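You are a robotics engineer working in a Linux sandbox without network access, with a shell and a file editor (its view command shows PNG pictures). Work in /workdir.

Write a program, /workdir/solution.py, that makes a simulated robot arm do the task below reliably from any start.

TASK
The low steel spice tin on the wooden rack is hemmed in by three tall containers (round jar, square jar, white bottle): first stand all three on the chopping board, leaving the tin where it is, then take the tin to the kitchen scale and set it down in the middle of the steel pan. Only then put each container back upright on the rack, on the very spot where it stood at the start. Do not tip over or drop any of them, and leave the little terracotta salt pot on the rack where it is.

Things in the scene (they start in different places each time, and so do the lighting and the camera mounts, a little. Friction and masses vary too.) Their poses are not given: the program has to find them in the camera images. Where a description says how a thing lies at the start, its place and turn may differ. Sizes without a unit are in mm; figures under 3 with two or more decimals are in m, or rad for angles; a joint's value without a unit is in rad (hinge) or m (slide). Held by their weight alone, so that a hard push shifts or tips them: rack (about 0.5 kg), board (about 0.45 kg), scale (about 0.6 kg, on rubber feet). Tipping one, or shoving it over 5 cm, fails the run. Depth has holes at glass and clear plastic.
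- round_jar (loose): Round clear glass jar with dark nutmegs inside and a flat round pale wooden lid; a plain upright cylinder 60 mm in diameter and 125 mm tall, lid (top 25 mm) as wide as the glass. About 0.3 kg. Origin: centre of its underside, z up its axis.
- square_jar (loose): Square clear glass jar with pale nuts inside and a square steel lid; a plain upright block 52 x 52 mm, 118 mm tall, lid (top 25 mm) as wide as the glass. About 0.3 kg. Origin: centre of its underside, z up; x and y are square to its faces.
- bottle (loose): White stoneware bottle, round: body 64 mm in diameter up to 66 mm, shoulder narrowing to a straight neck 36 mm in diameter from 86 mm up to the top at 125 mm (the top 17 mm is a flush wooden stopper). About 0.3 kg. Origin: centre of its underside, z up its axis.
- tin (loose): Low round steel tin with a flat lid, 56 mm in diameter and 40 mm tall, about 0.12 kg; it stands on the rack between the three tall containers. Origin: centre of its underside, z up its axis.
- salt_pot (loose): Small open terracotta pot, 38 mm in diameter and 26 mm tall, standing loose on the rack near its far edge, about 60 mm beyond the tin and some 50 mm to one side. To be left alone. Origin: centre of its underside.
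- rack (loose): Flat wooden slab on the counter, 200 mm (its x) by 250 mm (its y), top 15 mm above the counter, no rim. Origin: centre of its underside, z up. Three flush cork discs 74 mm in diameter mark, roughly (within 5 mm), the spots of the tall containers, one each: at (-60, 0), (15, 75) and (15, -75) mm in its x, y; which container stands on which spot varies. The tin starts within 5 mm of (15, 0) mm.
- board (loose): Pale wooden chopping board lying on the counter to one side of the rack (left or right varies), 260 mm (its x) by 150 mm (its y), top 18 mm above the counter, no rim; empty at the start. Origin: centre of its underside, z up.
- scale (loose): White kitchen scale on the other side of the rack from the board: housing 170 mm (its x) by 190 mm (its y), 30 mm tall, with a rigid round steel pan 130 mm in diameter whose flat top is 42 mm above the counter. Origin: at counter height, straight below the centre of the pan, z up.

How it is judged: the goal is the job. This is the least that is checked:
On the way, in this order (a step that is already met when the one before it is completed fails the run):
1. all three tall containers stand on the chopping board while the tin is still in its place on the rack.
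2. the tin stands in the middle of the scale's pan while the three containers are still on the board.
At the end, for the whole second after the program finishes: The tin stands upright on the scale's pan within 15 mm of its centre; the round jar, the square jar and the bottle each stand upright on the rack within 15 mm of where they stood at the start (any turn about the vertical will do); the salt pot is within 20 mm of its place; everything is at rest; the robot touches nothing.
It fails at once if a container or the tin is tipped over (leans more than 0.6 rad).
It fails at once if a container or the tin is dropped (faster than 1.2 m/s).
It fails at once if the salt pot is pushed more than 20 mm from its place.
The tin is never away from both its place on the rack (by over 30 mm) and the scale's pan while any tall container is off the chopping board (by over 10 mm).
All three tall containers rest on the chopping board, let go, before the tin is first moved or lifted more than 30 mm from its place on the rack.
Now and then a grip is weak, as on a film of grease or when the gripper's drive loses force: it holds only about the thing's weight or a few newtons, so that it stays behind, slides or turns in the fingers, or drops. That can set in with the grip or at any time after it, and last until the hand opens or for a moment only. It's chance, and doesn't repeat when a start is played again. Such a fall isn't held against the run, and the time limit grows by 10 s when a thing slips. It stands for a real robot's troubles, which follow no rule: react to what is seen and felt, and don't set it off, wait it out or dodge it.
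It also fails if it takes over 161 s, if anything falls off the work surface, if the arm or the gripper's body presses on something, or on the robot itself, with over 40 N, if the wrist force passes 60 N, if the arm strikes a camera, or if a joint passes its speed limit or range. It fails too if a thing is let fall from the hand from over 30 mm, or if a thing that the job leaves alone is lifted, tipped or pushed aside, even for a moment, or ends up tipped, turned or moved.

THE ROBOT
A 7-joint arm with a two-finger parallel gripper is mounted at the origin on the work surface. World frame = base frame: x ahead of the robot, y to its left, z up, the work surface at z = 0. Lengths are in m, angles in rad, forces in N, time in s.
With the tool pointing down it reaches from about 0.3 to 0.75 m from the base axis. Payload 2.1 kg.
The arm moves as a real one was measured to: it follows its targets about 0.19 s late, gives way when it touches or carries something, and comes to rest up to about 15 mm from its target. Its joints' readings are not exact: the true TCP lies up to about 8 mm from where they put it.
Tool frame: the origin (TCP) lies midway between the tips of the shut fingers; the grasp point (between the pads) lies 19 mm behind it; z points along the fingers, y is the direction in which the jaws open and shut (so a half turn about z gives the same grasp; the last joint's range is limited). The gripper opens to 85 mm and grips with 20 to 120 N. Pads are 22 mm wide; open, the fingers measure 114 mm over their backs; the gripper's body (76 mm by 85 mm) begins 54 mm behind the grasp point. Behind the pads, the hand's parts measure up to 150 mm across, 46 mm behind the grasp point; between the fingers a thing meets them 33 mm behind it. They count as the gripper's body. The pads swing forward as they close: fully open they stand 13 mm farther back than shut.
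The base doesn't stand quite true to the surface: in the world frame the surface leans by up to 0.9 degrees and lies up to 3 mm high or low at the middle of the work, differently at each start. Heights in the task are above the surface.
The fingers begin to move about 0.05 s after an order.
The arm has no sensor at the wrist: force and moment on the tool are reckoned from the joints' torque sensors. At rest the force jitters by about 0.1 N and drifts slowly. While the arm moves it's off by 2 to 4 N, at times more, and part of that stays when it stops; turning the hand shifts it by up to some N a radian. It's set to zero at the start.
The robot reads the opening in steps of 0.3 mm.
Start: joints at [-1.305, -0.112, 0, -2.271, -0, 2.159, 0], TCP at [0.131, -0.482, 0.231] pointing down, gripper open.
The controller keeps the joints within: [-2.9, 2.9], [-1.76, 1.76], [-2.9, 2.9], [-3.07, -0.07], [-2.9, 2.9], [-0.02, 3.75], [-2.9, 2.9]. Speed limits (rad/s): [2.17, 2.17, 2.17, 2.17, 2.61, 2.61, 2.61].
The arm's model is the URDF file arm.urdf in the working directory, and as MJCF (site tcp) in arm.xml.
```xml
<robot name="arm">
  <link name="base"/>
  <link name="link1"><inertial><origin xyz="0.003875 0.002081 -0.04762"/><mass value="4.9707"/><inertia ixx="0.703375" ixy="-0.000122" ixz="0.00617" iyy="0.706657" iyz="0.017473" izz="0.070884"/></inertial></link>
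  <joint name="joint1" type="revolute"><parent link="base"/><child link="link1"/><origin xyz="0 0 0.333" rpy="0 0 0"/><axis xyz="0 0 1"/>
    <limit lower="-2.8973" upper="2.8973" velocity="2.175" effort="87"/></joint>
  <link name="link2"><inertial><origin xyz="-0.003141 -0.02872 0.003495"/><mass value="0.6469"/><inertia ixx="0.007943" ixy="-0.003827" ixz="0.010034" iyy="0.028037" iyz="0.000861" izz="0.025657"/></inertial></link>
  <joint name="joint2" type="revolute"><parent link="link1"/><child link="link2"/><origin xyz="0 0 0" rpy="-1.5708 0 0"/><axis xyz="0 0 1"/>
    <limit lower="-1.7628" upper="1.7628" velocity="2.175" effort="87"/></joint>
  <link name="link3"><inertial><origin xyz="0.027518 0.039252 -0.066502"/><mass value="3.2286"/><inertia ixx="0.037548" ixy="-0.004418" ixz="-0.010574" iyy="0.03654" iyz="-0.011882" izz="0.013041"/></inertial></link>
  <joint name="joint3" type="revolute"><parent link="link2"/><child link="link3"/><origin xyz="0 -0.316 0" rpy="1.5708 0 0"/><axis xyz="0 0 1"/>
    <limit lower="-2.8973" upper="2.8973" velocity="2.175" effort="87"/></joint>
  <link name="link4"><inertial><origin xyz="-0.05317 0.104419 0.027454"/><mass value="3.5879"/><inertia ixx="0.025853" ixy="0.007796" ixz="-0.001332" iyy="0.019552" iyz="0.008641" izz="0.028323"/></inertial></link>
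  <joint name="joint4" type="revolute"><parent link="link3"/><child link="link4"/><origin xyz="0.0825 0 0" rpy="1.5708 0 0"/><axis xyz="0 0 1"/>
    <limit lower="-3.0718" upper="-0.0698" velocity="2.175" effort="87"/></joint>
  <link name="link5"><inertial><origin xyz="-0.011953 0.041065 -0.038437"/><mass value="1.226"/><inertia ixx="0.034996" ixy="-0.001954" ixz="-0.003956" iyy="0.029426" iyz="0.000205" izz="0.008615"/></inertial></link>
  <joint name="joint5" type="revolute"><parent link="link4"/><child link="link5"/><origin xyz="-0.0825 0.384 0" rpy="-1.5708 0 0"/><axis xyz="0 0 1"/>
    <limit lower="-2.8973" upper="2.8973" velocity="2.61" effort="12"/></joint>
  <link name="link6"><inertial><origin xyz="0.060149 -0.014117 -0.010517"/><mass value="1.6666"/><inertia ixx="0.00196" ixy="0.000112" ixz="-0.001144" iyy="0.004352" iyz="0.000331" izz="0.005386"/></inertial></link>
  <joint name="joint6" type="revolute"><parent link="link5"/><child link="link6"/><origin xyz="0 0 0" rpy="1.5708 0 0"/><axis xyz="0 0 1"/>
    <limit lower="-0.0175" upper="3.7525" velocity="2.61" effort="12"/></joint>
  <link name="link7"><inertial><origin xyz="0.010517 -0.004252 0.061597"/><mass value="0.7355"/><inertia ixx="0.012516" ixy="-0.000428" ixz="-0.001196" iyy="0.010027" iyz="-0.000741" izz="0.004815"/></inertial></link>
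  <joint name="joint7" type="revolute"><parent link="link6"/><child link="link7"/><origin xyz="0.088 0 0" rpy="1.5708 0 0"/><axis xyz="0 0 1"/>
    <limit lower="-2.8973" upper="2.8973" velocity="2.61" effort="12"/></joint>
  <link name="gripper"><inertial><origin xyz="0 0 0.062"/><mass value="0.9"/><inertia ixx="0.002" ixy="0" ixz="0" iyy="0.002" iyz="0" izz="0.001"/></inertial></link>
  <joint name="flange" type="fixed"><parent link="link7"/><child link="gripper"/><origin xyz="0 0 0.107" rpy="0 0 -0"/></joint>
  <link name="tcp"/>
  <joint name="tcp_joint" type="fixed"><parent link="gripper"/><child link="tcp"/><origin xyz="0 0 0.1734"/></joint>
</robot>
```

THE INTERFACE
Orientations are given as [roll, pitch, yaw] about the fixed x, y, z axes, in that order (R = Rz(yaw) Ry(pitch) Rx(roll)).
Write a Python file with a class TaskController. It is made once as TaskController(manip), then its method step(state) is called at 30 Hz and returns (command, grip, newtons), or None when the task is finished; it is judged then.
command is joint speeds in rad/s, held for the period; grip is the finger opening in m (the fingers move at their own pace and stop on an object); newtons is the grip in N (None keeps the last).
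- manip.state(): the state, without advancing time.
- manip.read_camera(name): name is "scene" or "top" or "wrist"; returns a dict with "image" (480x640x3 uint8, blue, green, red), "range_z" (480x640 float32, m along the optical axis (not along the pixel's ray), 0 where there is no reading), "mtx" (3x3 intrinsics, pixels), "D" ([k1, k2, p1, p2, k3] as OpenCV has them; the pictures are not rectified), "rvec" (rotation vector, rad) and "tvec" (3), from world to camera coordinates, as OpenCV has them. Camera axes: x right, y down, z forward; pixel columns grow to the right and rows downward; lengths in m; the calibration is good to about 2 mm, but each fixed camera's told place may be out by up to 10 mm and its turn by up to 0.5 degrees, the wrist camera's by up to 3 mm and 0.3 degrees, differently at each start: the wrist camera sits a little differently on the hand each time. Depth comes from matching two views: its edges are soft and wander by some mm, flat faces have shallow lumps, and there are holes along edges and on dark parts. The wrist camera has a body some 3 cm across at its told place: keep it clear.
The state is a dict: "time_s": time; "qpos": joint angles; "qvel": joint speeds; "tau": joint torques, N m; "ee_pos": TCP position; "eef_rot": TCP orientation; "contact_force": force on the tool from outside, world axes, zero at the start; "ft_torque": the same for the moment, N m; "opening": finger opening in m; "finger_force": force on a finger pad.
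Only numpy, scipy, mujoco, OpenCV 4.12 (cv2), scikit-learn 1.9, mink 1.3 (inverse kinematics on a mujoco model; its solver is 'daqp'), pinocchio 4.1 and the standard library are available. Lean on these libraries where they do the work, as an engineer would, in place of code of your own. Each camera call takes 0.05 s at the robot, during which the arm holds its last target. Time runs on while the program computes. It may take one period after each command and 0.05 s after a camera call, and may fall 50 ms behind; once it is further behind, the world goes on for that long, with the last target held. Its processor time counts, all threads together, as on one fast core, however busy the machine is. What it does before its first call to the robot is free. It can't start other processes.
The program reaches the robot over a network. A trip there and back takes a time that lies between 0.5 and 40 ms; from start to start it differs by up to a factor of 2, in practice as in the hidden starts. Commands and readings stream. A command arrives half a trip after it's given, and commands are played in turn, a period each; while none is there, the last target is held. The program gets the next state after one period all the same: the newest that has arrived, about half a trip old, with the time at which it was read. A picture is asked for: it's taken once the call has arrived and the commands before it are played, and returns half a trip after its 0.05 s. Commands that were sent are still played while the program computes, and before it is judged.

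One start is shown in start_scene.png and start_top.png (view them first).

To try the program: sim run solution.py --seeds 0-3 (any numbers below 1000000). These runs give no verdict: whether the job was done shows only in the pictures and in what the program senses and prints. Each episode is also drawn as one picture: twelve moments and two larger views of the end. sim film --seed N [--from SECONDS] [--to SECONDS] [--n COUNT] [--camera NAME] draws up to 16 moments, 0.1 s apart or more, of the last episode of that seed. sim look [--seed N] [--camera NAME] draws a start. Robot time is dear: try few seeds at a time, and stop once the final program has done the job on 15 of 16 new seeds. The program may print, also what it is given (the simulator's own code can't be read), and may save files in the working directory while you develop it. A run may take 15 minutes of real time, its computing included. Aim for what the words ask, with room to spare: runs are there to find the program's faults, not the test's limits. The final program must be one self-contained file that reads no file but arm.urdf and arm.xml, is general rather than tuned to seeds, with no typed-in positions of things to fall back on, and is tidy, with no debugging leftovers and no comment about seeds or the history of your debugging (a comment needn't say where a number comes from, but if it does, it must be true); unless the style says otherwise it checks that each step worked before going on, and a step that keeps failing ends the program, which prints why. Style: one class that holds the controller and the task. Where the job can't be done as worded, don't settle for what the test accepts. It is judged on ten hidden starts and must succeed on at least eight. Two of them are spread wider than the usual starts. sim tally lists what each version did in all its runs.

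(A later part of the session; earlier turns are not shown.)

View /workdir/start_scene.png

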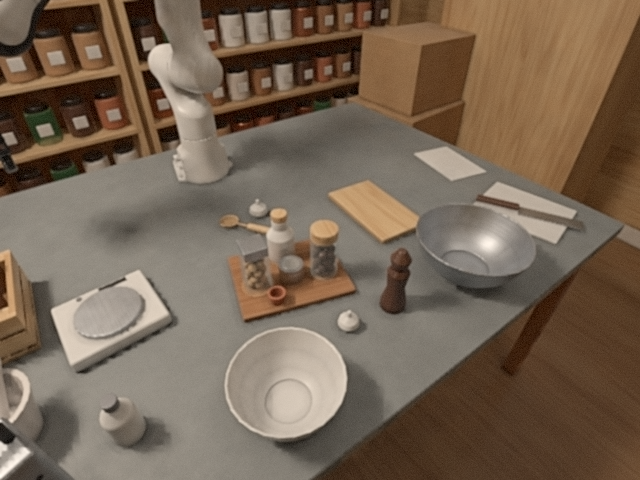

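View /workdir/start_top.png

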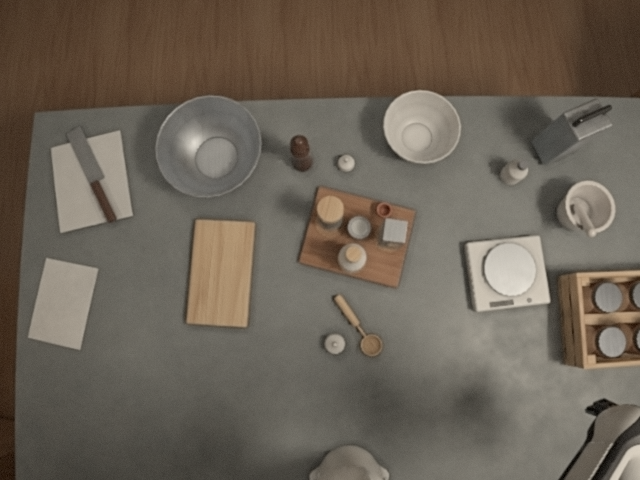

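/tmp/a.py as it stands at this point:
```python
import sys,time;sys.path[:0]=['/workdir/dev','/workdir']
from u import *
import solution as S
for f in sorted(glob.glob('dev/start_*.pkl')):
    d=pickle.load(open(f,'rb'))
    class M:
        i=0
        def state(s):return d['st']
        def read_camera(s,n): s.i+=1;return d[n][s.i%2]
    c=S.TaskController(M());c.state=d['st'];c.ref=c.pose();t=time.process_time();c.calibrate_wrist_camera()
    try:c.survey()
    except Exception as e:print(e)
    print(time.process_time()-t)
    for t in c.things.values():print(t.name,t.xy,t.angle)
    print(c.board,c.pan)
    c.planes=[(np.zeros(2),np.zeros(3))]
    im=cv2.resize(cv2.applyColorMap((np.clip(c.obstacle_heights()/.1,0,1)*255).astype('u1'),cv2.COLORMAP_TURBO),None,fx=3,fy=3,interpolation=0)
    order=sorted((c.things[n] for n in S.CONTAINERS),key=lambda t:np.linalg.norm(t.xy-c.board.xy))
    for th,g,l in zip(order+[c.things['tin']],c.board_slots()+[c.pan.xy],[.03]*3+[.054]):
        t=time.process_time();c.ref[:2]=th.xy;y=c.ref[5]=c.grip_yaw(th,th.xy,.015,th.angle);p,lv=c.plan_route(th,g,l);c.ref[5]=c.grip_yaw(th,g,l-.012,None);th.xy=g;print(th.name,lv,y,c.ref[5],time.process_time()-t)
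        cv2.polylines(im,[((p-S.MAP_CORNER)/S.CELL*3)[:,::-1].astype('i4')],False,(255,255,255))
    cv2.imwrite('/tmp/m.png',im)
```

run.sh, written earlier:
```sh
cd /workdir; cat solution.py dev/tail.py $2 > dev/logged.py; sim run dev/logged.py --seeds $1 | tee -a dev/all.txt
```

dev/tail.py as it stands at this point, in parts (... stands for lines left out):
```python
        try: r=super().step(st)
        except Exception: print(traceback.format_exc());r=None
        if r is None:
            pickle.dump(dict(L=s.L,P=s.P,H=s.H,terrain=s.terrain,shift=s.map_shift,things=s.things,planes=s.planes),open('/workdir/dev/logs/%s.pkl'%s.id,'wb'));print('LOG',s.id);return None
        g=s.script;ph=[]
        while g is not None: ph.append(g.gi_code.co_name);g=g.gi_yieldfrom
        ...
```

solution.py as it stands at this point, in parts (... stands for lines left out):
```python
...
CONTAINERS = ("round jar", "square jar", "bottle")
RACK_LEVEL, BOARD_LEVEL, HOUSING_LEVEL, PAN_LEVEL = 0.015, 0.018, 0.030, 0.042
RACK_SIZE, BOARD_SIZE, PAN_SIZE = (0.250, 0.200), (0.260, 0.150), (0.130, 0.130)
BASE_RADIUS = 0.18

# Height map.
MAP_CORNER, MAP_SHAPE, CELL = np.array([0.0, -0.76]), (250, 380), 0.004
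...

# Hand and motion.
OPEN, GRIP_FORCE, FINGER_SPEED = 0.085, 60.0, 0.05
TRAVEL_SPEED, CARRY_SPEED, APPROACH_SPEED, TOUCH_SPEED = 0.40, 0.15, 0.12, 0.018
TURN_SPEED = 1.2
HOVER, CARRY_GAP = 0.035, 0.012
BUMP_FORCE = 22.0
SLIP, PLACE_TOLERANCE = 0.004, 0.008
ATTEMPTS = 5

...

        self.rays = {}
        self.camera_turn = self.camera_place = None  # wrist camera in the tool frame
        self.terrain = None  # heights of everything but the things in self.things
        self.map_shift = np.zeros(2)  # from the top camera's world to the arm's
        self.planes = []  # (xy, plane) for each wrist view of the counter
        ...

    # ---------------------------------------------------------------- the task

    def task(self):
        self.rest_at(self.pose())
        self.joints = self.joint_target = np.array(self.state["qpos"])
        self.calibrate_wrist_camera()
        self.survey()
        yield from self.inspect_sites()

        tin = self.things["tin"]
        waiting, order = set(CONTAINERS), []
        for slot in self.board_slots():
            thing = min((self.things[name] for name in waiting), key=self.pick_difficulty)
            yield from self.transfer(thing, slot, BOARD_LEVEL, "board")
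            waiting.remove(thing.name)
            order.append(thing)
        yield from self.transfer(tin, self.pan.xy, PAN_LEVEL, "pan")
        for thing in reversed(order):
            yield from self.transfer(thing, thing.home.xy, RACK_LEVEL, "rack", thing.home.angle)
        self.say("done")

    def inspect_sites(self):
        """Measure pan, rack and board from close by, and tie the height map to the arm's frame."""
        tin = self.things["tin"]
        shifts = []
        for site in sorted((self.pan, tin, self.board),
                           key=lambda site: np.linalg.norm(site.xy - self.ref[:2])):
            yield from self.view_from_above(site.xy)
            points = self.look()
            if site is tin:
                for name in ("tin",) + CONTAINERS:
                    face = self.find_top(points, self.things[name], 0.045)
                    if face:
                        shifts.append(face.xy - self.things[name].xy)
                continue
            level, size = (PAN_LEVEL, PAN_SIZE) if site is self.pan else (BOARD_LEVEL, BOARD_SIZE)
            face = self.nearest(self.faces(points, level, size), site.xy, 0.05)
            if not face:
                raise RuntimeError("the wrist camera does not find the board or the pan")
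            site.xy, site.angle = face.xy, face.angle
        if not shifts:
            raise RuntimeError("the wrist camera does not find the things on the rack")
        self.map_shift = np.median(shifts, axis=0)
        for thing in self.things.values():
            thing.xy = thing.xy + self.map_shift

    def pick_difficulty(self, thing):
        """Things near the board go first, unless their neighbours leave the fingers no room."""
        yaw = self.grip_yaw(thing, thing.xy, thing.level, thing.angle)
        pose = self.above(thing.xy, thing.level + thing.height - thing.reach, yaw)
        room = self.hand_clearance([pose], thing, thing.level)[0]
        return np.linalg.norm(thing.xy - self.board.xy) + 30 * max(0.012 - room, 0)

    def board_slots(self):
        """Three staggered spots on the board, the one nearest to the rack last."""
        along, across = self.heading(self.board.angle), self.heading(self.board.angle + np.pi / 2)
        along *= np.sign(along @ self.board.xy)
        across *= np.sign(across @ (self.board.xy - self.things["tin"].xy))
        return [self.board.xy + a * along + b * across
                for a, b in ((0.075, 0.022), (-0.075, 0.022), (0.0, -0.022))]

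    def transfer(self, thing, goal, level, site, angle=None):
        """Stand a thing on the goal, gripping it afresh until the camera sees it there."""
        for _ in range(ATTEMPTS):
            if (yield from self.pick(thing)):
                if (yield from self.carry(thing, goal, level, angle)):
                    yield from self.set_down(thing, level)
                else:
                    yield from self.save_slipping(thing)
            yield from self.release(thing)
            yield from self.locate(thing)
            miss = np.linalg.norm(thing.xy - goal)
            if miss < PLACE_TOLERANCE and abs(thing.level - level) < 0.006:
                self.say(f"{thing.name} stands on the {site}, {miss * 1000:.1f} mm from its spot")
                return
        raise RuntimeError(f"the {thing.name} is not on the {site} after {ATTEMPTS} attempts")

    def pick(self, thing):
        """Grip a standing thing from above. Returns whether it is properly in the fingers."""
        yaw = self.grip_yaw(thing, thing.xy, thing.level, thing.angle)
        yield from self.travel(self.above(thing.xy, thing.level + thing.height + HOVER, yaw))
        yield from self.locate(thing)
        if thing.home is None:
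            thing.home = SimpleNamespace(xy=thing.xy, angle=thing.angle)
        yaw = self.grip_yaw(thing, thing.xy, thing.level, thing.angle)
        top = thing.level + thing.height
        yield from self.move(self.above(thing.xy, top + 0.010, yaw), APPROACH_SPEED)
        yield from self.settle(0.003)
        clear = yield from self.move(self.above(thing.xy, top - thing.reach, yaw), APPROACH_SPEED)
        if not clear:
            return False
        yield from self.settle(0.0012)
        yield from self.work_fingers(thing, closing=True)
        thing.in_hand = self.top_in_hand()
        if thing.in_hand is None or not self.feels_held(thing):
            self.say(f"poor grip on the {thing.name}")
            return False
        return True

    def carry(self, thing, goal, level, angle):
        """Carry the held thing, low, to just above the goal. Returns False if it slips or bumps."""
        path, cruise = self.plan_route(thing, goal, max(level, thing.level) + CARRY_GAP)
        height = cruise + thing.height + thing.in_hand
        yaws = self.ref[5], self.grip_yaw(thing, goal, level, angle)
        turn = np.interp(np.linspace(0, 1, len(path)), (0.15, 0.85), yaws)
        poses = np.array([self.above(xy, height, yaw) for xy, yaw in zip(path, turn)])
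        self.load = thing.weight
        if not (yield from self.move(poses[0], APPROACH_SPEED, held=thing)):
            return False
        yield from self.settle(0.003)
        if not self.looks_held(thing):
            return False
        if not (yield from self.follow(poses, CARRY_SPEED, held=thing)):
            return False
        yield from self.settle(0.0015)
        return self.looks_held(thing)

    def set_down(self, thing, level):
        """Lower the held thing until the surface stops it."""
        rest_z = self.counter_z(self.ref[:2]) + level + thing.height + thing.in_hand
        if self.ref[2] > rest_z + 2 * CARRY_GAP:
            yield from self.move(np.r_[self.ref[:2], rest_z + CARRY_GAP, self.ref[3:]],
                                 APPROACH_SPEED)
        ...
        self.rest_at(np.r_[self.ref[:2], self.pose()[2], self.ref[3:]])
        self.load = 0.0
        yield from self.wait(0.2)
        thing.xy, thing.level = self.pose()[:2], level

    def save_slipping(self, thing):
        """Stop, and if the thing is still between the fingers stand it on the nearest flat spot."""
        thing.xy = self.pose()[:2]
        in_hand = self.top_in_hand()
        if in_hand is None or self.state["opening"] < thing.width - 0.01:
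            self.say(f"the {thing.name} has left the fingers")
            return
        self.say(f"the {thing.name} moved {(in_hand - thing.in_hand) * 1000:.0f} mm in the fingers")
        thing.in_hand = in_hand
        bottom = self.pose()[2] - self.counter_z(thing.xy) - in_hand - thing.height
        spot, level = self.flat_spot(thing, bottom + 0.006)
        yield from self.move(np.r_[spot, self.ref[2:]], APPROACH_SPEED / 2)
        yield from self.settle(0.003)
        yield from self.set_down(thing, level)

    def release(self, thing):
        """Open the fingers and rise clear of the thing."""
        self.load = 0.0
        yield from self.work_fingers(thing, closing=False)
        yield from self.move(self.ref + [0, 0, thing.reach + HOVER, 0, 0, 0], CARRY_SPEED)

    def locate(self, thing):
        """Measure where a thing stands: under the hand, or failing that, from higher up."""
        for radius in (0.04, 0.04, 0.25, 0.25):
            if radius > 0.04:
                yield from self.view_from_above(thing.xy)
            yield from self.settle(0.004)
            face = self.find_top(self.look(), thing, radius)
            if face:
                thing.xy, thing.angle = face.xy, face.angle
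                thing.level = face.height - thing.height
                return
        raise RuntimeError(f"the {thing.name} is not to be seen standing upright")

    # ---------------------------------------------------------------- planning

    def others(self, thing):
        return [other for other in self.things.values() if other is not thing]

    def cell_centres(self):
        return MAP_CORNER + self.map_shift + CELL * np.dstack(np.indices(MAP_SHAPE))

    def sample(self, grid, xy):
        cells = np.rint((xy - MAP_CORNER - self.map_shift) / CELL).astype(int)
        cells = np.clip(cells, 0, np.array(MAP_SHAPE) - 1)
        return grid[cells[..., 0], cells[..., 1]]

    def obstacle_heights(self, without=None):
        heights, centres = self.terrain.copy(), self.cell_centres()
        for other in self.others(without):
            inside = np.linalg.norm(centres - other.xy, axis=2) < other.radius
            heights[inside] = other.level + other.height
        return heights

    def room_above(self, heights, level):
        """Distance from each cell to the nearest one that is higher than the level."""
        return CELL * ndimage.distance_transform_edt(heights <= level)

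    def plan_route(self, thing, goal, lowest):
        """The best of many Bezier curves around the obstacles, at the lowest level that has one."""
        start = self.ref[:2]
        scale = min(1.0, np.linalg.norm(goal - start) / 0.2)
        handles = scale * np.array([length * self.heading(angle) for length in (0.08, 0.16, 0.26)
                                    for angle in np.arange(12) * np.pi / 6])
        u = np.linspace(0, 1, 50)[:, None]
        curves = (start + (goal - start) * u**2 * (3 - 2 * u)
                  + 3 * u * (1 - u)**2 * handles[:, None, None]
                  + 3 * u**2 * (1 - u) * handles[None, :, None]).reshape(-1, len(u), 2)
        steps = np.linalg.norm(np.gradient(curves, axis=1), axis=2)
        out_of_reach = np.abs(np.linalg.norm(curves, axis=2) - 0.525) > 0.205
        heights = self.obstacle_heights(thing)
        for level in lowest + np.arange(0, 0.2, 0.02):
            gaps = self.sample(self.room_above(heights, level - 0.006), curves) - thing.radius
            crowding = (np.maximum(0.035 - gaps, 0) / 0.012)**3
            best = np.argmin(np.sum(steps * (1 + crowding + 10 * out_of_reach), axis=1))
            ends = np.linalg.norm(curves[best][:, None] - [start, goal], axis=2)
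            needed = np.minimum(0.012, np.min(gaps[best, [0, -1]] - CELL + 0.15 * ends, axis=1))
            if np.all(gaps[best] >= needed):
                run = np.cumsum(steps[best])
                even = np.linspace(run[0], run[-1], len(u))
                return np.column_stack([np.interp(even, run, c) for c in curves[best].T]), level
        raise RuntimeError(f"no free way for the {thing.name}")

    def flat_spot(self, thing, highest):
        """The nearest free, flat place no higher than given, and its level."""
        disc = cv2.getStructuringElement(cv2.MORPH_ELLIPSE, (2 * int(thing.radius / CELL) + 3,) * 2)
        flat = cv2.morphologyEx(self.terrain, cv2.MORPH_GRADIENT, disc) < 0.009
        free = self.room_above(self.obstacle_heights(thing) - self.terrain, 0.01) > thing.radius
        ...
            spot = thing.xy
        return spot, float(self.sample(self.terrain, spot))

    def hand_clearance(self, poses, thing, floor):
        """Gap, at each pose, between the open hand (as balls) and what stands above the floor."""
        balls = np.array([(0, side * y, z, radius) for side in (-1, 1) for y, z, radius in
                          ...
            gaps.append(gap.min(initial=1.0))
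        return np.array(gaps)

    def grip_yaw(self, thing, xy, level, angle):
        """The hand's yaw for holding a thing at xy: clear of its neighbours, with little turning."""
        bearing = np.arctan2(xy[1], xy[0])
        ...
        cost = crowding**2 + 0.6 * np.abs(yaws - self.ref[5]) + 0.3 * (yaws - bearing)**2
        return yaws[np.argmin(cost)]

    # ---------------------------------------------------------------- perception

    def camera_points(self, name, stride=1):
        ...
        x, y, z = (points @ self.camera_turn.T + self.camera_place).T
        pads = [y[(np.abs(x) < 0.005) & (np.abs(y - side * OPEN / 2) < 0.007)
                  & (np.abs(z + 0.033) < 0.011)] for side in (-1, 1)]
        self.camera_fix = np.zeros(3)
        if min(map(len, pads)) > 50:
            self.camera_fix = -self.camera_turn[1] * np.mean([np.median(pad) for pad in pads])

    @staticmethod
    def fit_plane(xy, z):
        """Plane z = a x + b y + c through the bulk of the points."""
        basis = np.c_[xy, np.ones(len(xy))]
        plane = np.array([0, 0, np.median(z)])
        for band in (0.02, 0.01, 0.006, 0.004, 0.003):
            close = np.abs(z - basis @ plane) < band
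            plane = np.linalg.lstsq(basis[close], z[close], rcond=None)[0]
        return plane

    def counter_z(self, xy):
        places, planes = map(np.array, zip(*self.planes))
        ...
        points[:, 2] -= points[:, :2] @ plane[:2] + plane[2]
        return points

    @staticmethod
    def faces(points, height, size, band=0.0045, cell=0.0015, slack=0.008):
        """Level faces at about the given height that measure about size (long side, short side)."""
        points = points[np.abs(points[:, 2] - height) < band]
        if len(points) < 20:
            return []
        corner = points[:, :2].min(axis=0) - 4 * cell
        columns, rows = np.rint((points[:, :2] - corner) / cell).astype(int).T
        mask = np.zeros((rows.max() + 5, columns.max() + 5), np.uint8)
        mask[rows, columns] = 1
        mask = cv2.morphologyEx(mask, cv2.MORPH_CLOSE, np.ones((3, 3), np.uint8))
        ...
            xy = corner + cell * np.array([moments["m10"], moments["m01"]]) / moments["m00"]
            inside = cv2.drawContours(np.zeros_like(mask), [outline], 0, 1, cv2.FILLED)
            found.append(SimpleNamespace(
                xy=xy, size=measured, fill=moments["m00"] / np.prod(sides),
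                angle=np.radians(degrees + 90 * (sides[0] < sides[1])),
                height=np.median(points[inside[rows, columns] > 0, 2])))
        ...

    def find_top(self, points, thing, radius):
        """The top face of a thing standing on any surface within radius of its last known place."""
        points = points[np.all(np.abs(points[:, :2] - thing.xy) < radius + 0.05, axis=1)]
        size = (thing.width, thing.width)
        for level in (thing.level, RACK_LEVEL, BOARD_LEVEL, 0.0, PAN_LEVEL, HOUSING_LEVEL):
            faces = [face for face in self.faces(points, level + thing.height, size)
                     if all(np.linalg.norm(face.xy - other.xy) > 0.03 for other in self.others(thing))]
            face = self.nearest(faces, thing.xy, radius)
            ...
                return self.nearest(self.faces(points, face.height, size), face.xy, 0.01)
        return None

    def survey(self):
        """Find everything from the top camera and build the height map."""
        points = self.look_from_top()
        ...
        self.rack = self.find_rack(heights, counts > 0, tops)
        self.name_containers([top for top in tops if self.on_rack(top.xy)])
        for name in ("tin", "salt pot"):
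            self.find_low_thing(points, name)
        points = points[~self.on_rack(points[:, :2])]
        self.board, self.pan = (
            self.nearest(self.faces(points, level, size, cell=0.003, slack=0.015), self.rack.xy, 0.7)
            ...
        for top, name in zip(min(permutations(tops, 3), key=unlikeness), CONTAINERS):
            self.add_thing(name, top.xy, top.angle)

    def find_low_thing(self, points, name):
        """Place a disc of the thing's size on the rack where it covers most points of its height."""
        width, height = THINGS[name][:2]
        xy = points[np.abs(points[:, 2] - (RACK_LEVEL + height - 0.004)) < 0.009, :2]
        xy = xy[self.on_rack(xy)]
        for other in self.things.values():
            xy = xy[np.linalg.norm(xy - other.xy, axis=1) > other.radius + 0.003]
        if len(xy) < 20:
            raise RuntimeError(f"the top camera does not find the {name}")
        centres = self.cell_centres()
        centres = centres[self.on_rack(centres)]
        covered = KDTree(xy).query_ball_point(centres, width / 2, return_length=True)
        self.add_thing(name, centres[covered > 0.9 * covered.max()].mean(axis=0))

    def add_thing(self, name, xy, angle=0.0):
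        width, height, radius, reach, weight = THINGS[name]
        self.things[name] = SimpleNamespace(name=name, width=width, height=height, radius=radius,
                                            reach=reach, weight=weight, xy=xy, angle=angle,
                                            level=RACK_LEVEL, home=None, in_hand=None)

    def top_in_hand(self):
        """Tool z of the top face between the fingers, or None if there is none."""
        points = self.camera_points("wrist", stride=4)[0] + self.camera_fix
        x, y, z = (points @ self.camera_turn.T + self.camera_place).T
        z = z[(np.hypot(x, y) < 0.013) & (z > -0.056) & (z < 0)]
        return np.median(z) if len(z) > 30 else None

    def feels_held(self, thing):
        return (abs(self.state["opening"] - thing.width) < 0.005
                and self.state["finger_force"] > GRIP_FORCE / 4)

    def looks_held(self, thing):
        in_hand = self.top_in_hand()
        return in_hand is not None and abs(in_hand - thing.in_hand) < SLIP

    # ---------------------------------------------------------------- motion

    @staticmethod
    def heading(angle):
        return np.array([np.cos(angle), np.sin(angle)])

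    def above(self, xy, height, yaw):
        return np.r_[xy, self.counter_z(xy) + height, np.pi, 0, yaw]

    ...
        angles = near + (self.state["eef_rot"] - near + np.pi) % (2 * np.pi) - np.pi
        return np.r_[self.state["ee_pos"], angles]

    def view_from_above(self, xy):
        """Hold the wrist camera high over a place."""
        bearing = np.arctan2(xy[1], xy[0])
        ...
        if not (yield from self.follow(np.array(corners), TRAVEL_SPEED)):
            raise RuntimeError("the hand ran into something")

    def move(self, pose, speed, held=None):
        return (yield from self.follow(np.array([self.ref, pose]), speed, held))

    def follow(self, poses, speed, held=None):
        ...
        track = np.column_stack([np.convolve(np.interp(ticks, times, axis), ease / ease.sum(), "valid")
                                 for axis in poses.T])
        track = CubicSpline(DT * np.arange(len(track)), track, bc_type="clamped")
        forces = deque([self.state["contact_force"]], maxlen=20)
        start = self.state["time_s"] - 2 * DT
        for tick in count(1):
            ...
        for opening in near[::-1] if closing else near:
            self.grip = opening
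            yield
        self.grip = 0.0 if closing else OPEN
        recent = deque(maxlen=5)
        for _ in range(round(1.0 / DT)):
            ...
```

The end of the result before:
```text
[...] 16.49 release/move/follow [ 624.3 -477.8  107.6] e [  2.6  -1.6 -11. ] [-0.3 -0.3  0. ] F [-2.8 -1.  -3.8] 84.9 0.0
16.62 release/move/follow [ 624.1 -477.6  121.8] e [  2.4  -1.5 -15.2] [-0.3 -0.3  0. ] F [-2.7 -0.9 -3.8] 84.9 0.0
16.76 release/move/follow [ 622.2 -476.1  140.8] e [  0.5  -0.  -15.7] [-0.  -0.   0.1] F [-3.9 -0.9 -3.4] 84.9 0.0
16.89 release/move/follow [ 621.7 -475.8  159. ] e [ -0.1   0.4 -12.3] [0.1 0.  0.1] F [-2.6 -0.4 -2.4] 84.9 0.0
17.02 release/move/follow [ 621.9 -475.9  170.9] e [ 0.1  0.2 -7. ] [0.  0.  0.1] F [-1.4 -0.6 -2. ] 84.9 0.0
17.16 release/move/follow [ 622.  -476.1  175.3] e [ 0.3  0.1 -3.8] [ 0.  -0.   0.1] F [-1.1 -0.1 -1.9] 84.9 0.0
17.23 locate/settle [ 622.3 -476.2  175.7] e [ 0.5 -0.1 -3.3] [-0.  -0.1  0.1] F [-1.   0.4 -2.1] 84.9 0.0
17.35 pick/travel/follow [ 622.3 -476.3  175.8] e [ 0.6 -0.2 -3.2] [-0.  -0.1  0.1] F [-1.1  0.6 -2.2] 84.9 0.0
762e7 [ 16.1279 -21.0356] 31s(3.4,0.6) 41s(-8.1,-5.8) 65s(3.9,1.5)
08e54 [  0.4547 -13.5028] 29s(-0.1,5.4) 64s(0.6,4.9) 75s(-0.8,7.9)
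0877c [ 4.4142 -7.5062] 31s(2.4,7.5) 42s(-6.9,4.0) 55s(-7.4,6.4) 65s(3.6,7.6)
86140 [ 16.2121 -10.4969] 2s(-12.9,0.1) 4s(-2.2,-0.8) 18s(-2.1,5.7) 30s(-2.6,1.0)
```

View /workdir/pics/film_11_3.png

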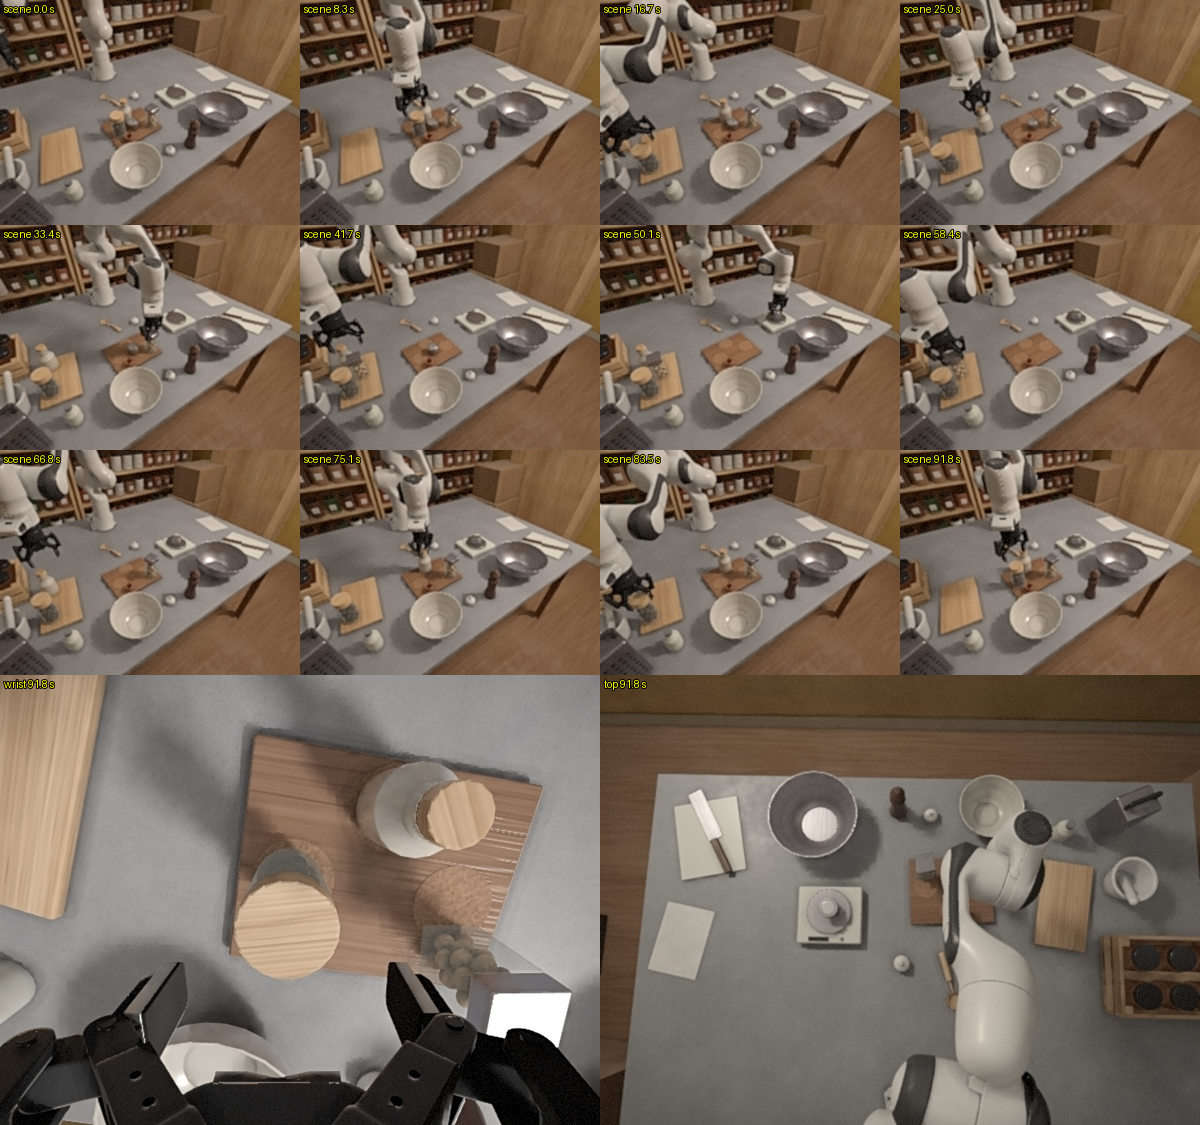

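```bash
cd /workdir; python - <<'E'
s=open('solution.py').read()
def rep(a,b):
    global s
    assert s.count(a)==1,a
    s=s.replace(a,b)
def cut(a,b,new):
    global s
    i=s.index(a);j=s.index(b,i);s=s[:i]+new+s[j:]
cut('    def task(self):','    def set_down(','''    def task(self):
        self.rest_at(self.pose())
        self.joints = self.joint_target = np.array(self.state["qpos"])
        self.calibrate_wrist_camera()
        self.survey()
        yield from self.inspect_sites()

        waiting, jobs = list(CONTAINERS), []
        for slot in self.board_slots():
            thing = min((self.things[name] for name in waiting), key=self.pick_difficulty)
            waiting.remove(thing.name)
            jobs.append((thing, slot))
            yield from self.transfer(thing, slot)
        yield from self.confirm(self.board.xy, jobs)

        tin, middle = self.things["tin"], self.spot("pan", self.pan.xy, PAN_LEVEL)
        yield from self.transfer(tin, middle)
        yield from self.confirm(self.pan.xy, [(tin, middle)])

        jobs = [(thing, thing.home) for thing, _ in reversed(jobs)]
        for thing, home in jobs:
            yield from self.transfer(thing, home)
        yield from self.confirm(tin.home.xy, jobs)
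        self.say("done")

    @staticmethod
    def spot(site, xy, level, angle=None):
        return SimpleNamespace(site=site, xy=xy, level=level, angle=angle, tilt=UPRIGHT)

    def inspect_sites(self):
        """Measure pan, rack and board from close by, and tie the height map to the arm's frame."""
        sites = [(self.pan, PAN_LEVEL, PAN_SIZE), (self.board, BOARD_LEVEL, BOARD_SIZE)]
        sites.sort(key=lambda entry: np.linalg.norm(entry[0].xy - self.ref[:2]))
        views = []
        for site in (sites[0][0], self.things["tin"], sites[1][0]):
            yield from self.view_from_above(site.xy)
            views.append(self.look())
        self.refine_rack(views.pop(1))
        for (site, level, size), points in zip(sites, views):
            site.xy = site.xy + self.map_shift
            face = self.nearest(self.faces(points, level, size), site.xy, 0.03)
            if face:
                site.xy, site.angle = face.xy, face.angle
            else:
                self.say("no clear wrist view of the board or the pan; using the top camera's")

    def transfer(self, thing, goal):
        """Stand a thing on the goal, gripping it afresh until the camera sees it there."""
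        for _ in range(ATTEMPTS):
            if (yield from self.pick(thing)):
                if (yield from self.carry(thing, goal)):
                    yield from self.set_down(thing, goal.level)
                else:
                    yield from self.save_slipping(thing)
            yield from self.release(thing)
            yield from self.locate(thing)
            if self.stands_on(thing, goal, PLACE_TOLERANCE):
                return
        raise RuntimeError(f"the {thing.name} is not on the {goal.site} after {ATTEMPTS} attempts")

    def confirm(self, xy, jobs):
        """Look over a finished stage, and put right whatever has been moved since it was placed."""
        yield from self.view_from_above(xy)
        for thing, goal in jobs:
            yield from self.locate(thing)
            if not self.stands_on(thing, goal, CONFIRM_TOLERANCE):
                yield from self.transfer(thing, goal)
            miss = 1000 * np.linalg.norm(thing.xy - goal.xy)
            self.say(f"the {thing.name} stands on the {goal.site}, {miss:.1f} mm from its spot")

    @staticmethod
    def stands_on(thing, goal, tolerance):
        return (thing.tilt is UPRIGHT and np.linalg.norm(thing.xy - goal.xy) < tolerance
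                and abs(thing.level - goal.level) < 0.006)

    def pick(self, thing):
        """Grip a thing by its top. Returns whether it is properly in the fingers."""
        yaw = self.grip_yaw(thing, thing)
        yield from self.travel(self.hand_pose(thing, thing, yaw, HOVER))
        yield from self.locate(thing)
        if thing.home is None:
            thing.home = self.spot("rack", thing.xy, RACK_LEVEL, thing.angle)
        yaw = self.grip_yaw(thing, thing)
        ready = self.hand_pose(thing, thing, yaw, 0.010)
        if np.linalg.norm(ready[:2] - self.ref[:2]) > 0.025 or abs(yaw - self.ref[5]) > 0.3:
            yield from self.travel(self.hand_pose(thing, thing, yaw, HOVER))
        for pose, tolerance in ((ready, 0.003),
                                (self.hand_pose(thing, thing, yaw, -thing.reach), 0.0012)):
            if not (yield from self.move(pose, APPROACH_SPEED)):
                return False
            yield from self.settle(tolerance)
        yield from self.work_fingers(thing, closing=True)
        thing.in_hand, thing.opening = self.top_in_hand(), self.state["opening"]
        if not thing.in_hand or abs(thing.opening - thing.width) > 0.005 or not self.feels_held(thing):
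            self.say(f"poor grip on the {thing.name}")
            return False
        return True

    def carry(self, thing, goal):
        """Carry the held thing, low, to just above the goal. Returns False if it slips or bumps."""
        floor = max(goal.level, thing.level, self.floor_under(thing, self.foot(thing)))
        path, cruise = self.plan_route(thing, goal.xy, floor + CARRY_GAP)
        height = cruise + thing.height + thing.in_hand.z
        yaws = np.interp(np.linspace(0, 1, len(path)), (0.15, 0.85),
                         (self.ref[5], self.grip_yaw(thing, goal)))
        poses = np.array([np.r_[xy, self.counter_z(xy) + height, np.pi, 0, yaw]
                          for xy, yaw in zip(path, yaws)])
        lift = np.array([self.ref, np.r_[poses[0, :3], self.ref[3:]], poses[0]])
        self.load = thing.weight
        for leg, tolerance in ((lift, 0.003), (poses, 0.0015)):
            if not (yield from self.follow(leg, CARRY_SPEED, held=thing)):
                return False
            yield from self.settle(tolerance)
            if not (self.feels_held(thing) and self.looks_held(thing)):
                return False
        return True

''')
rep("level + thing.height + thing.in_hand\n","level + thing.height + thing.in_hand.z\n")
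rep("thing.xy, thing.level = self.pose()[:2], level","thing.xy, thing.level, thing.tilt = self.pose()[:2], level, UPRIGHT")
cut('    def save_slipping(','    def others(','''    def save_slipping(self, thing):
        """If the thing is still between the fingers, stand it on the flat spot nearest its foot."""
        held_at, thing.in_hand = thing.in_hand, self.top_in_hand()
        pose = self.pose()
        thing.xy = pose[:2]
        if not thing.in_hand:
            self.say(f"the {thing.name} has left the fingers")
            return
        slid = 1000 * (thing.in_hand.z - held_at.z)
        self.say(f"the {thing.name} is not held safely (slid {slid:.0f} mm); setting it down")
        foot = pose[:3] + Rotation.from_euler("xyz", pose[3:]).apply(
            [0, 0, thing.in_hand.z] + thing.height * thing.in_hand.axis)
        xy, level = self.flat_spot(thing, foot[:2], foot[2] - self.counter_z(foot[:2]))
        if np.linalg.norm(xy - pose[:2]) > 0.004:
            yield from self.move(np.r_[xy, self.ref[2:]], CARRY_SPEED)
            yield from self.settle(0.003)
            thing.in_hand = self.top_in_hand()
            thing.xy = xy
        if thing.in_hand:
            yield from self.set_down(thing, level)

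    def release(self, thing):
        """Open the fingers and draw back clear of the thing."""
        self.load = 0.0
        yield from self.work_fingers(thing, closing=False)
        back = Rotation.from_euler("xyz", self.ref[3:]).apply([0, 0, -thing.reach - HOVER])
        yield from self.move(self.ref + np.r_[back, 0, 0, 0], RETREAT_SPEED)

    def locate(self, thing):
        """Measure where a thing stands or leans: from here, or failing that, from higher up."""
        for radius, from_above in ((0.04, False), (0.04, False), (0.2, True), (0.3, True)):
            if from_above:
                yield from self.view_from_above(thing.xy)
            yield from self.settle(0.004)
            points = self.look()
            face = (self.find_top(points, thing, radius)
                    or self.find_leaning_top(points, thing, radius))
            if face:
                thing.xy, thing.angle, thing.tilt = face.xy, face.angle, face.tilt
                thing.level = face.height - thing.height
                return
        raise RuntimeError(f"the top of the {thing.name} is not to be seen: it may have fallen over")

    # ---------------------------------------------------------------- planning

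    def board_slots(self):
        """Three spots on the board, apart, clear and in easy reach; nearest to the rack last."""
        offsets = np.mgrid[-0.09:0.09:19j, -0.03:0.03:5j].reshape(2, -1).T
        axes = np.array([self.heading(self.board.angle), self.heading(self.board.angle + np.pi / 2)])
        xy = self.board.xy + offsets @ axes
        to_edges = np.array(BOARD_SIZE) / 2 - np.abs(offsets)
        room = self.sample(self.room_above(self.obstacle_heights(), 0.06), xy)
        cost = (np.sum(self.shortfall(to_edges, 0.057, 0.007), axis=1)
                + self.shortfall(room, 0.085, 0.015) + self.shortfall(self.in_reach(xy), 0.02, 0.02))
        crowding = self.shortfall(np.linalg.norm(xy[:, None] - xy, axis=2), 0.095, 0.007)
        pairs = crowding + (cost[:, None] + cost) / 2
        totals = pairs[:, :, None] + pairs[:, None] + pairs
        best = xy[list(np.unravel_index(np.argmin(totals), totals.shape))]
        away = axes[1] * np.sign(axes[1] @ (self.board.xy - self.rack.xy))
        return [self.spot("board", slot, BOARD_LEVEL) for slot in best[np.argsort(-best @ away)]]

    def pick_difficulty(self, thing):
        """Things near the board go first, unless their neighbours leave the fingers no room."""
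        pose = self.hand_pose(thing, thing, self.grip_yaw(thing, thing), -thing.reach)
        room = self.hand_clearance([pose], thing, thing.level)[0]
        return np.linalg.norm(thing.xy - self.board.xy) + 30 * max(0.012 - room, 0)

    @staticmethod
    def shortfall(value, wanted, scale):
        return (np.maximum(wanted - value, 0) / scale)**2

    @staticmethod
    def in_reach(xy):
        """How far inside the arm's comfortable ring a place lies."""
        distance = np.linalg.norm(xy, axis=-1)
        return np.minimum(distance - REACH[0], REACH[1] - distance)

    @staticmethod
    def foot(thing):
        return thing.xy - thing.tilt.apply([0, 0, thing.height])[:2]

    def floor_under(self, thing, xy):
        under = np.linalg.norm(self.cell_centres() - xy, axis=2) < thing.radius
        return np.quantile(self.terrain[under], 0.85)

''')
rep("np.abs(np.linalg.norm(curves, axis=2) - 0.525) > 0.205","self.in_reach(curves) < 0")
cut('    def flat_spot(','    def hand_clearance(','''    def flat_spot(self, thing, near, bottom):
        """The nearest place below a thing's bottom where it can stand firmly, and its level."""
        def disc(radius):
            return cv2.getStructuringElement(cv2.MORPH_ELLIPSE, (2 * round(radius / CELL) + 1,) * 2)

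        highest = cv2.dilate(self.obstacle_heights(thing), disc(thing.radius + 0.002))
        firm = highest - cv2.erode(self.terrain, disc(0.018)) < 0.008
        firm &= self.terrain < max(bottom, 0) + 0.007
        spots, levels = self.cell_centres()[firm], self.terrain[firm]
        best = np.argmin(np.linalg.norm(spots - near, axis=1) - 0.7 * levels)
        return spots[best], float(levels[best])

''')
cut('    def grip_yaw(','    # ---------------------------------------------------------------- perception','''    def hand_pose(self, thing, place, yaw, rise):
        """The pose that puts the TCP on the thing's axis, rise above its top, were it at place."""
        top = np.r_[place.xy, self.counter_z(place.xy) + place.level + thing.height]
        down = np.array([np.pi, 0, yaw])
        angles = (place.tilt * Rotation.from_euler("xyz", down)).as_euler("xyz")
        return np.r_[top + place.tilt.apply([0, 0, rise]), self.unwrap(angles, down)]

    def grip_yaw(self, thing, place):
        """The hand's yaw for holding a thing at place: clear of all else, with little turning."""
        bearing = np.arctan2(place.xy[1], place.xy[0])
        if thing.name == "square jar" and place.angle is not None:
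            yaws = place.angle + np.pi / 2 * np.arange(-4, 5)
        else:
            yaws = self.ref[5] + np.pi / 12 * np.arange(-12, 13)
        yaws = yaws[np.abs(yaws - bearing) < 2.0]
        poses = [self.hand_pose(thing, place, yaw, -thing.reach) for yaw in yaws]
        cost = (self.shortfall(self.hand_clearance(poses, thing, place.level), 0.025, 0.008)
                + 0.6 * np.abs(yaws - self.ref[5]) + 0.3 * (yaws - bearing)**2)
        return yaws[np.argmin(cost)]

''')
rep("xy=xy, size=measured,","xy=xy, tilt=UPRIGHT, size=measured,")
cut("            faces = [face for face in self.faces(points, level + thing","    def survey(",'''            faces = self.faces(points, level + thing.height, size)
            face = self.nearest(faces, thing.xy, radius)
            if face:
                return self.nearest(self.faces(points, face.height, size), face.xy, 0.01)
        return None

    def find_leaning_top(self, points, thing, radius):
        """The top face of a thing that leans, as it does with one side up on an edge."""
        points = self.unclaimed(points, thing, radius)
        floor = self.sample(ndimage.maximum_filter(self.terrain, 3), points[:, :2])
        points = points[points[:, 2] > np.maximum(floor + 0.006, thing.height / 2)]
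        random = np.random.default_rng(0)
        few = random.permutation(points)[:1500]
        for _ in range(3):
            if len(few) < 60:
                break
            patches = few[KDTree(few).query(few[:100], k=50)[1]]
            centres = patches.mean(axis=1)
            normals = np.linalg.svd(patches - centres[:, None], full_matrices=False)[2][:, 2]
            on_plane = np.abs(few @ normals.T - np.sum(centres * normals, axis=1)) < 0.002
            best = on_plane[:, np.argmax(on_plane.sum(axis=0) * (np.abs(normals[:, 2]) > 0.7))]
            if best.sum() < 20:
                break
            centre = few[best].mean(axis=0)
            normal = np.linalg.svd(few[best] - centre, full_matrices=False)[2][2]
            tilt = Rotation.align_vectors([normal * np.sign(normal[2])], [[0, 0, 1]])[0]
            faces = self.faces(tilt.inv().apply(points - centre), 0, (thing.width,) * 2, 0.003)
            face = self.nearest(faces, np.zeros(2), 0.03)
            if face:
                top = centre + tilt.apply([*face.xy, 0])
                face.xy, face.height = top[:2], top[2]
                if tilt.magnitude() > 0.08:
                    face.tilt = tilt
                    self.say(f"the {thing.name} leans by {tilt.magnitude():.2f} rad")
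                return face
            few = few[~best]
        return None

    def unclaimed(self, points, thing, radius):
        """The points around a thing's last known place that belong to no other thing."""
        points = points[np.all(np.abs(points[:, :2] - thing.xy) < radius + 0.05, axis=1)]
        for other in self.others(thing):
            points = points[(np.linalg.norm(points[:, :2] - other.xy, axis=1) > other.width / 2)
                            | (points[:, 2] > other.level + other.height + 0.01)]
        return points

    def refine_rack(self, points):
        """Correct what the top camera saw on the rack from a wrist view of it."""
        faces = {name: self.find_top(points, self.things[name], 0.045)
                 for name in CONTAINERS + ("tin",)}
        shifts = [face.xy - self.things[name].xy for name, face in faces.items() if face]
        if not shifts:
            raise RuntimeError("the wrist camera does not find the things on the rack")
        self.map_shift = np.median(shifts, axis=0)
        self.rack.xy = self.rack.xy + self.map_shift
        for name, thing in self.things.items():
            thing.xy = faces[name].xy if faces.get(name) else thing.xy + self.map_shift
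        if all(faces[name] for name in CONTAINERS):
            self.name_containers([faces[name] for name in CONTAINERS])
        pot = self.things["salt pot"]
        xy = self.low_thing_place(points, pot.name)
        if xy is not None and np.linalg.norm(xy - pot.xy) < 0.02:
            pot.xy = xy

''')
rep('''        points = points[np.all(np.abs(points[:, :2] - thing.xy) < radius + 0.05, axis=1)]
        size =''','''        points = self.unclaimed(points, thing, radius)
        size =''')
rep("            self.find_low_thing(points, name)\n",'''            xy = self.low_thing_place(points, name)
            if xy is None:
                raise RuntimeError(f"the top camera does not find the {name}")
            self.add_thing(name, xy)
''')
rep('''def find_low_thing(self, points, name):
        """Place a disc of the thing's size on the rack where it covers most points of its height."""''','''def low_thing_place(self, points, name):
        """Where on the rack a disc of the thing's size covers most points of its height."""''')
rep('''        for other in self.things.values():
            xy = xy[''','''        for other in self.others(self.things.get(name)):
            xy = xy[''')
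rep('''        if len(xy) < 20:
            raise RuntimeError(f"the top camera does not find the {name}")''','''        if len(xy) < 10:
            return None''')
rep("self.add_thing(name, centres[covered > 0.9 * covered.max()].mean(axis=0))","return centres[covered > 0.9 * covered.max()].mean(axis=0)")
cut('        self.things[name] = SimpleNamespace(','    # ---------------------------------------------------------------- motion','''        self.things[name] = SimpleNamespace(
            name=name, width=width, height=height, radius=radius, reach=reach, weight=weight,
            xy=xy, level=RACK_LEVEL, angle=angle, tilt=UPRIGHT, home=None, in_hand=None, opening=None)

    def top_in_hand(self):
        """Depth z and downward axis, in the tool frame, of a top face between the fingers."""
        points = self.camera_points("wrist", stride=4)[0] + self.camera_fix
        points = points @ self.camera_turn.T + self.camera_place
        x, y, z = points.T
        points = points[(np.hypot(x, y) < 0.013) & (z > -0.056) & (z < 0.003)]
        if len(points) < 30:
            return None
        a, b, depth = self.fit_plane(points[:, :2], points[:, 2])
        return SimpleNamespace(z=depth, axis=np.array([-a, -b, 1]) / np.linalg.norm([a, b, 1]))

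    def feels_held(self, thing):
        return (abs(self.state["opening"] - thing.opening) < 0.002
                and self.state["finger_force"] > GRIP_FORCE / 4)

    def looks_held(self, thing):
        now = self.top_in_hand()
        return (now is not None and abs(now.z - thing.in_hand.z) < SLIP
                and np.linalg.norm(now.axis - thing.in_hand.axis) < SLIP_TURN)

''')
cut('    def above(self','    def view_from_above','''    @staticmethod
    def unwrap(angles, near):
        return near + (angles - near + np.pi) % (2 * np.pi) - np.pi

    def pose(self):
        """The measured pose, its angles on the same branch as the reference's."""
        near = np.array([np.pi, 0, 0]) if self.ref is None else self.ref[3:]
        return np.r_[self.state["ee_pos"], self.unwrap(self.state["eef_rot"], near)]

''')
rep('''    def move(self, pose, speed, held=None):
        return (yield from self.follow(np.array([self.ref, pose]), speed, held))''','''    def move(self, pose, speed):
        return (yield from self.follow(np.array([self.ref, pose]), speed))''')
rep('''        forces = deque([self.state''','''        yield  # the clock may have run on while the move was planned
        forces = deque([self.state''')
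rep("tick % 5","tick % 4")
rep("self.grip = 0.0 if closing else OPEN","self.grip = thing.width - SQUEEZE if closing else OPEN")
rep("TRAVEL_SPEED, CARRY_SPEED, APPROACH_SPEED, TOUCH_SPEED = 0.40, 0.15, 0.12, 0.018\nTURN_SPEED = 1.2","SQUEEZE = 0.008  # emptied fingers close no further than this, so as not to push a thing over\nTRAVEL_SPEED, RETREAT_SPEED, APPROACH_SPEED = 0.40, 0.18, 0.12\nCARRY_SPEED, TOUCH_SPEED, TURN_SPEED = 0.11, 0.018, 1.0")
rep("SLIP, PLACE_TOLERANCE = 0.004, 0.008","SLIP, SLIP_TURN = 0.003, 0.12\nPLACE_TOLERANCE, CONFIRM_TOLERANCE = 0.008, 0.012")
rep("BASE_RADIUS = 0.18\n","BASE_RADIUS, REACH = 0.18, (0.33, 0.73)\nUPRIGHT = Rotation.identity()\n")
rep("        self.camera_fix = np.zeros(3)\n        if","        if")
rep("        self.terrain = None ","        self.camera_fix = np.zeros(3)  # error of its told place, in its own frame\n        self.terrain = None ")
open('solution.py','w').write(s)
E
cat > dev/tail.py <<'E'

# ---- development harness: logging, and a last top picture with the arm out of the way
import pickle,uuid,traceback
_Base=TaskController
class _M:
    def __init__(s,m): s.m=m;s.f=lambda x:x
    def state(s): return s.f(s.m.state())
    def read_camera(s,n):
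        r=s.m.read_camera(n);s.last=(n,r);return r
class TaskController(_Base):
    def __init__(s,m):
        super().__init__(_M(m));s.L=[];s.P=[];s.H=[];s.id=uuid.uuid4().hex[:5];s.ph=''
    def camera_points(s,n,stride=1):
        r=super().camera_points(n,stride)
        if stride==1: s.P.append((*s.manip.last,s.state))
        return r
    def top_in_hand(s):
        r=super().top_in_hand();s.H.append((s.state['time_s'],r and r.z,r and r.axis));return r
    def plan_route(s,t,g,l):
        r=super().plan_route(t,g,l)
        if r[1]>l+.001:s.say('route raised to %.3f for %s'%(r[1],t.name))
        return r
    def task(s):
        yield from super().task()
        yield from s.travel(np.r_[.13,-.48,.29,np.pi,0,-1.3]);s.camera_points('top')
    def step(s,st):
        try: r=super().step(s.manip.f(st))
        except Exception: print(traceback.format_exc());r=None
        if r is None:
            pickle.dump(dict(L=s.L,P=s.P,H=s.H,terrain=s.terrain,shift=s.map_shift,things=s.things,planes=s.planes,pan=s.pan,rack=s.rack),open('/workdir/dev/logs/%s.pkl'%s.id,'wb'));print('LOG',s.id);return None
        g=s.script;ph=[]
        while g is not None: ph.append(g.gi_code.co_name);g=g.gi_yieldfrom
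        s.ph='/'.join(ph[2:]);s.L.append((s.state,s.ref.copy(),s.trim.copy(),s.ph))
        return r
E
cat > dev/inject.py <<'E'

# ---- recovery test: slacken the fingers part-way through a carry, hiding it from the finger sensors
_Logged=TaskController
class TaskController(_Logged):
    def __init__(s,m):
        super().__init__(m);s.rng=np.random.default_rng();s.hit=set();s.weak=None;s.arm_=None
        s.manip.f=lambda st:dict(st,finger_force=60.,opening=s.weak) if s.weak else st
    def carry(s,t,g):
        if (t.name,g.site) not in s.hit:
            s.hit.add((t.name,g.site));s.arm_=(t,g,s.rng.uniform(.15,.85)*np.linalg.norm(g.xy-t.xy))
        return (yield from super().carry(t,g))
    def step(s,st):
        r=super().step(st)
        if r is None:return r
        if s.arm_ and np.linalg.norm(st['ee_pos'][:2]-s.arm_[1].xy)<s.arm_[2]:
            s.weak=s.arm_[0].opening;u=s.ref_speed[:2]/np.linalg.norm(s.ref_speed[:2])
            s.say('INJECT %s floor -30/0/+30/+60: %s'%(s.arm_[0].name,[int(1e3*s.sample(s.terrain,st['ee_pos'][:2]+u*k)) for k in(-.03,0,.03,.06)]));s.arm_=None
        if s.weak:
            if r[1]>s.weak+.004:s.weak=None
            else:return r[0],s.weak+.003,r[2]
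        return r
E
time bash dev/run.sh 5-7 dev/inject.py
```

```text
seed 5: ran (59.03 s, 1.57 s of it while the program computed)
  peaks (forces smoothed over 0.04 s; joint_speed as a share of its limit): {'wrist_N': 4.84, 'joint_speed': 0.43}
  printed:
    [ 14.0 s] INJECT round jar floor -30/0/+30/+60: [13, 18, 18, 17]
    [ 14.7 s] the round jar is not held safely (slid 21 mm); setting it down
    [ 32.6 s] INJECT bottle floor -30/0/+30/+60: [0, 0, 0, 0]
    [ 33.3 s] the bottle has left the fingers
    [ 52.0 s] INJECT square jar floor -30/0/+30/+60: [15, 15, 0, -1]
    [ 52.8 s] the square jar is not held safely (slid 18 mm); setting it down
    [ 57.6 s] stopped: the top of the square jar is not to be seen: it may have fallen over
    LOG 39f4d
seed 6: ran (60.28 s, 1.61 s of it while the program computed)
  peaks (forces smoothed over 0.04 s; joint_speed as a share of its limit): {'wrist_N': 9.31, 'joint_speed': 0.43}
  printed:
    [ 12.2 s] INJECT bottle floor -30/0/+30/+60: [15, 0, 0, -1]
    [ 12.8 s] the bottle is not held safely (slid 35 mm); setting it down
    [ 33.2 s] INJECT square jar floor -30/0/+30/+60: [3, -1, -1, -2]
    [ 33.9 s] the square jar is not held safely (slid 33 mm); setting it down
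    [ 54.5 s] INJECT round jar floor -30/0/+30/+60: [15, 15, 15, 0]
    [ 55.1 s] the round jar has left the fingers
    [ 58.8 s] stopped: the top of the round jar is not to be seen: it may have fallen over
    LOG 740a0
seed 7: stopped at 161.01 s: out of time (161.01 s, 1.95 s of it while the program computed)
  peaks (forces smoothed over 0.04 s; joint_speed as a share of its limit): {'wrist_N': 13.93, 'joint_speed': 0.43}
  printed:
    [ 13.3 s] INJECT round jar floor -30/0/+30/+60: [-3, 0, 0, 8]
    [ 13.9 s] the round jar is not held safely (slid 35 mm); setting it down
    [ 36.2 s] INJECT square jar floor -30/0/+30/+60: [0, 0, 0, 0]
    [ 36.9 s] the square jar is not held safely (slid 35 mm); setting it down
    [ 58.5 s] INJECT bottle floor -30/0/+30/+60: [-1, 0, 0, 0]
    [ 59.1 s] the bottle is not held safely (slid 35 mm); setting it down
    [ 73.5 s] the round jar stands on the board, 5.3 mm from its spot
    [ 73.6 s] the square jar stands on the board, 7.2 mm from its spot
    [ 73.7 s] the bottle stands on the board, 3.2 mm from its spot
    [ 81.3 s] INJECT tin floor -30/0/+30/+60: [15, -2, -1, 0]
    [ 82.0 s] the tin has left the fingers
    [ 96.4 s] the tin stands on the pan, 6.4 mm from its spot
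    [104.5 s] INJECT bottle floor -30/0/+30/+60: [0, -1, 0, 15]
    [105.1 s] the bottle is not held safely (slid 35 mm); setting it down
    [127.5 s] INJECT square jar floor -30/0/+30/+60: [15, 15, 15, 15]
    [128.1 s] the square jar is not held safely (slid 19 mm); setting it down
    [145.9 s] INJECT round jar floor -30/0/+30/+60: [17, 16, 18, 1]
    [146.6 s] the round jar is not held safely (slid 22 mm); setting it down
seed 5 drawn, picture: /workdir/pics/film_14_5.png
seed 6 drawn, picture: /workdir/pics/film_14_6.png
seed 7 drawn, picture: /workdir/pics/film_14_7.png
3 run

real	4m6.678s
user	0m0.031s
sys	0m0.013s
```

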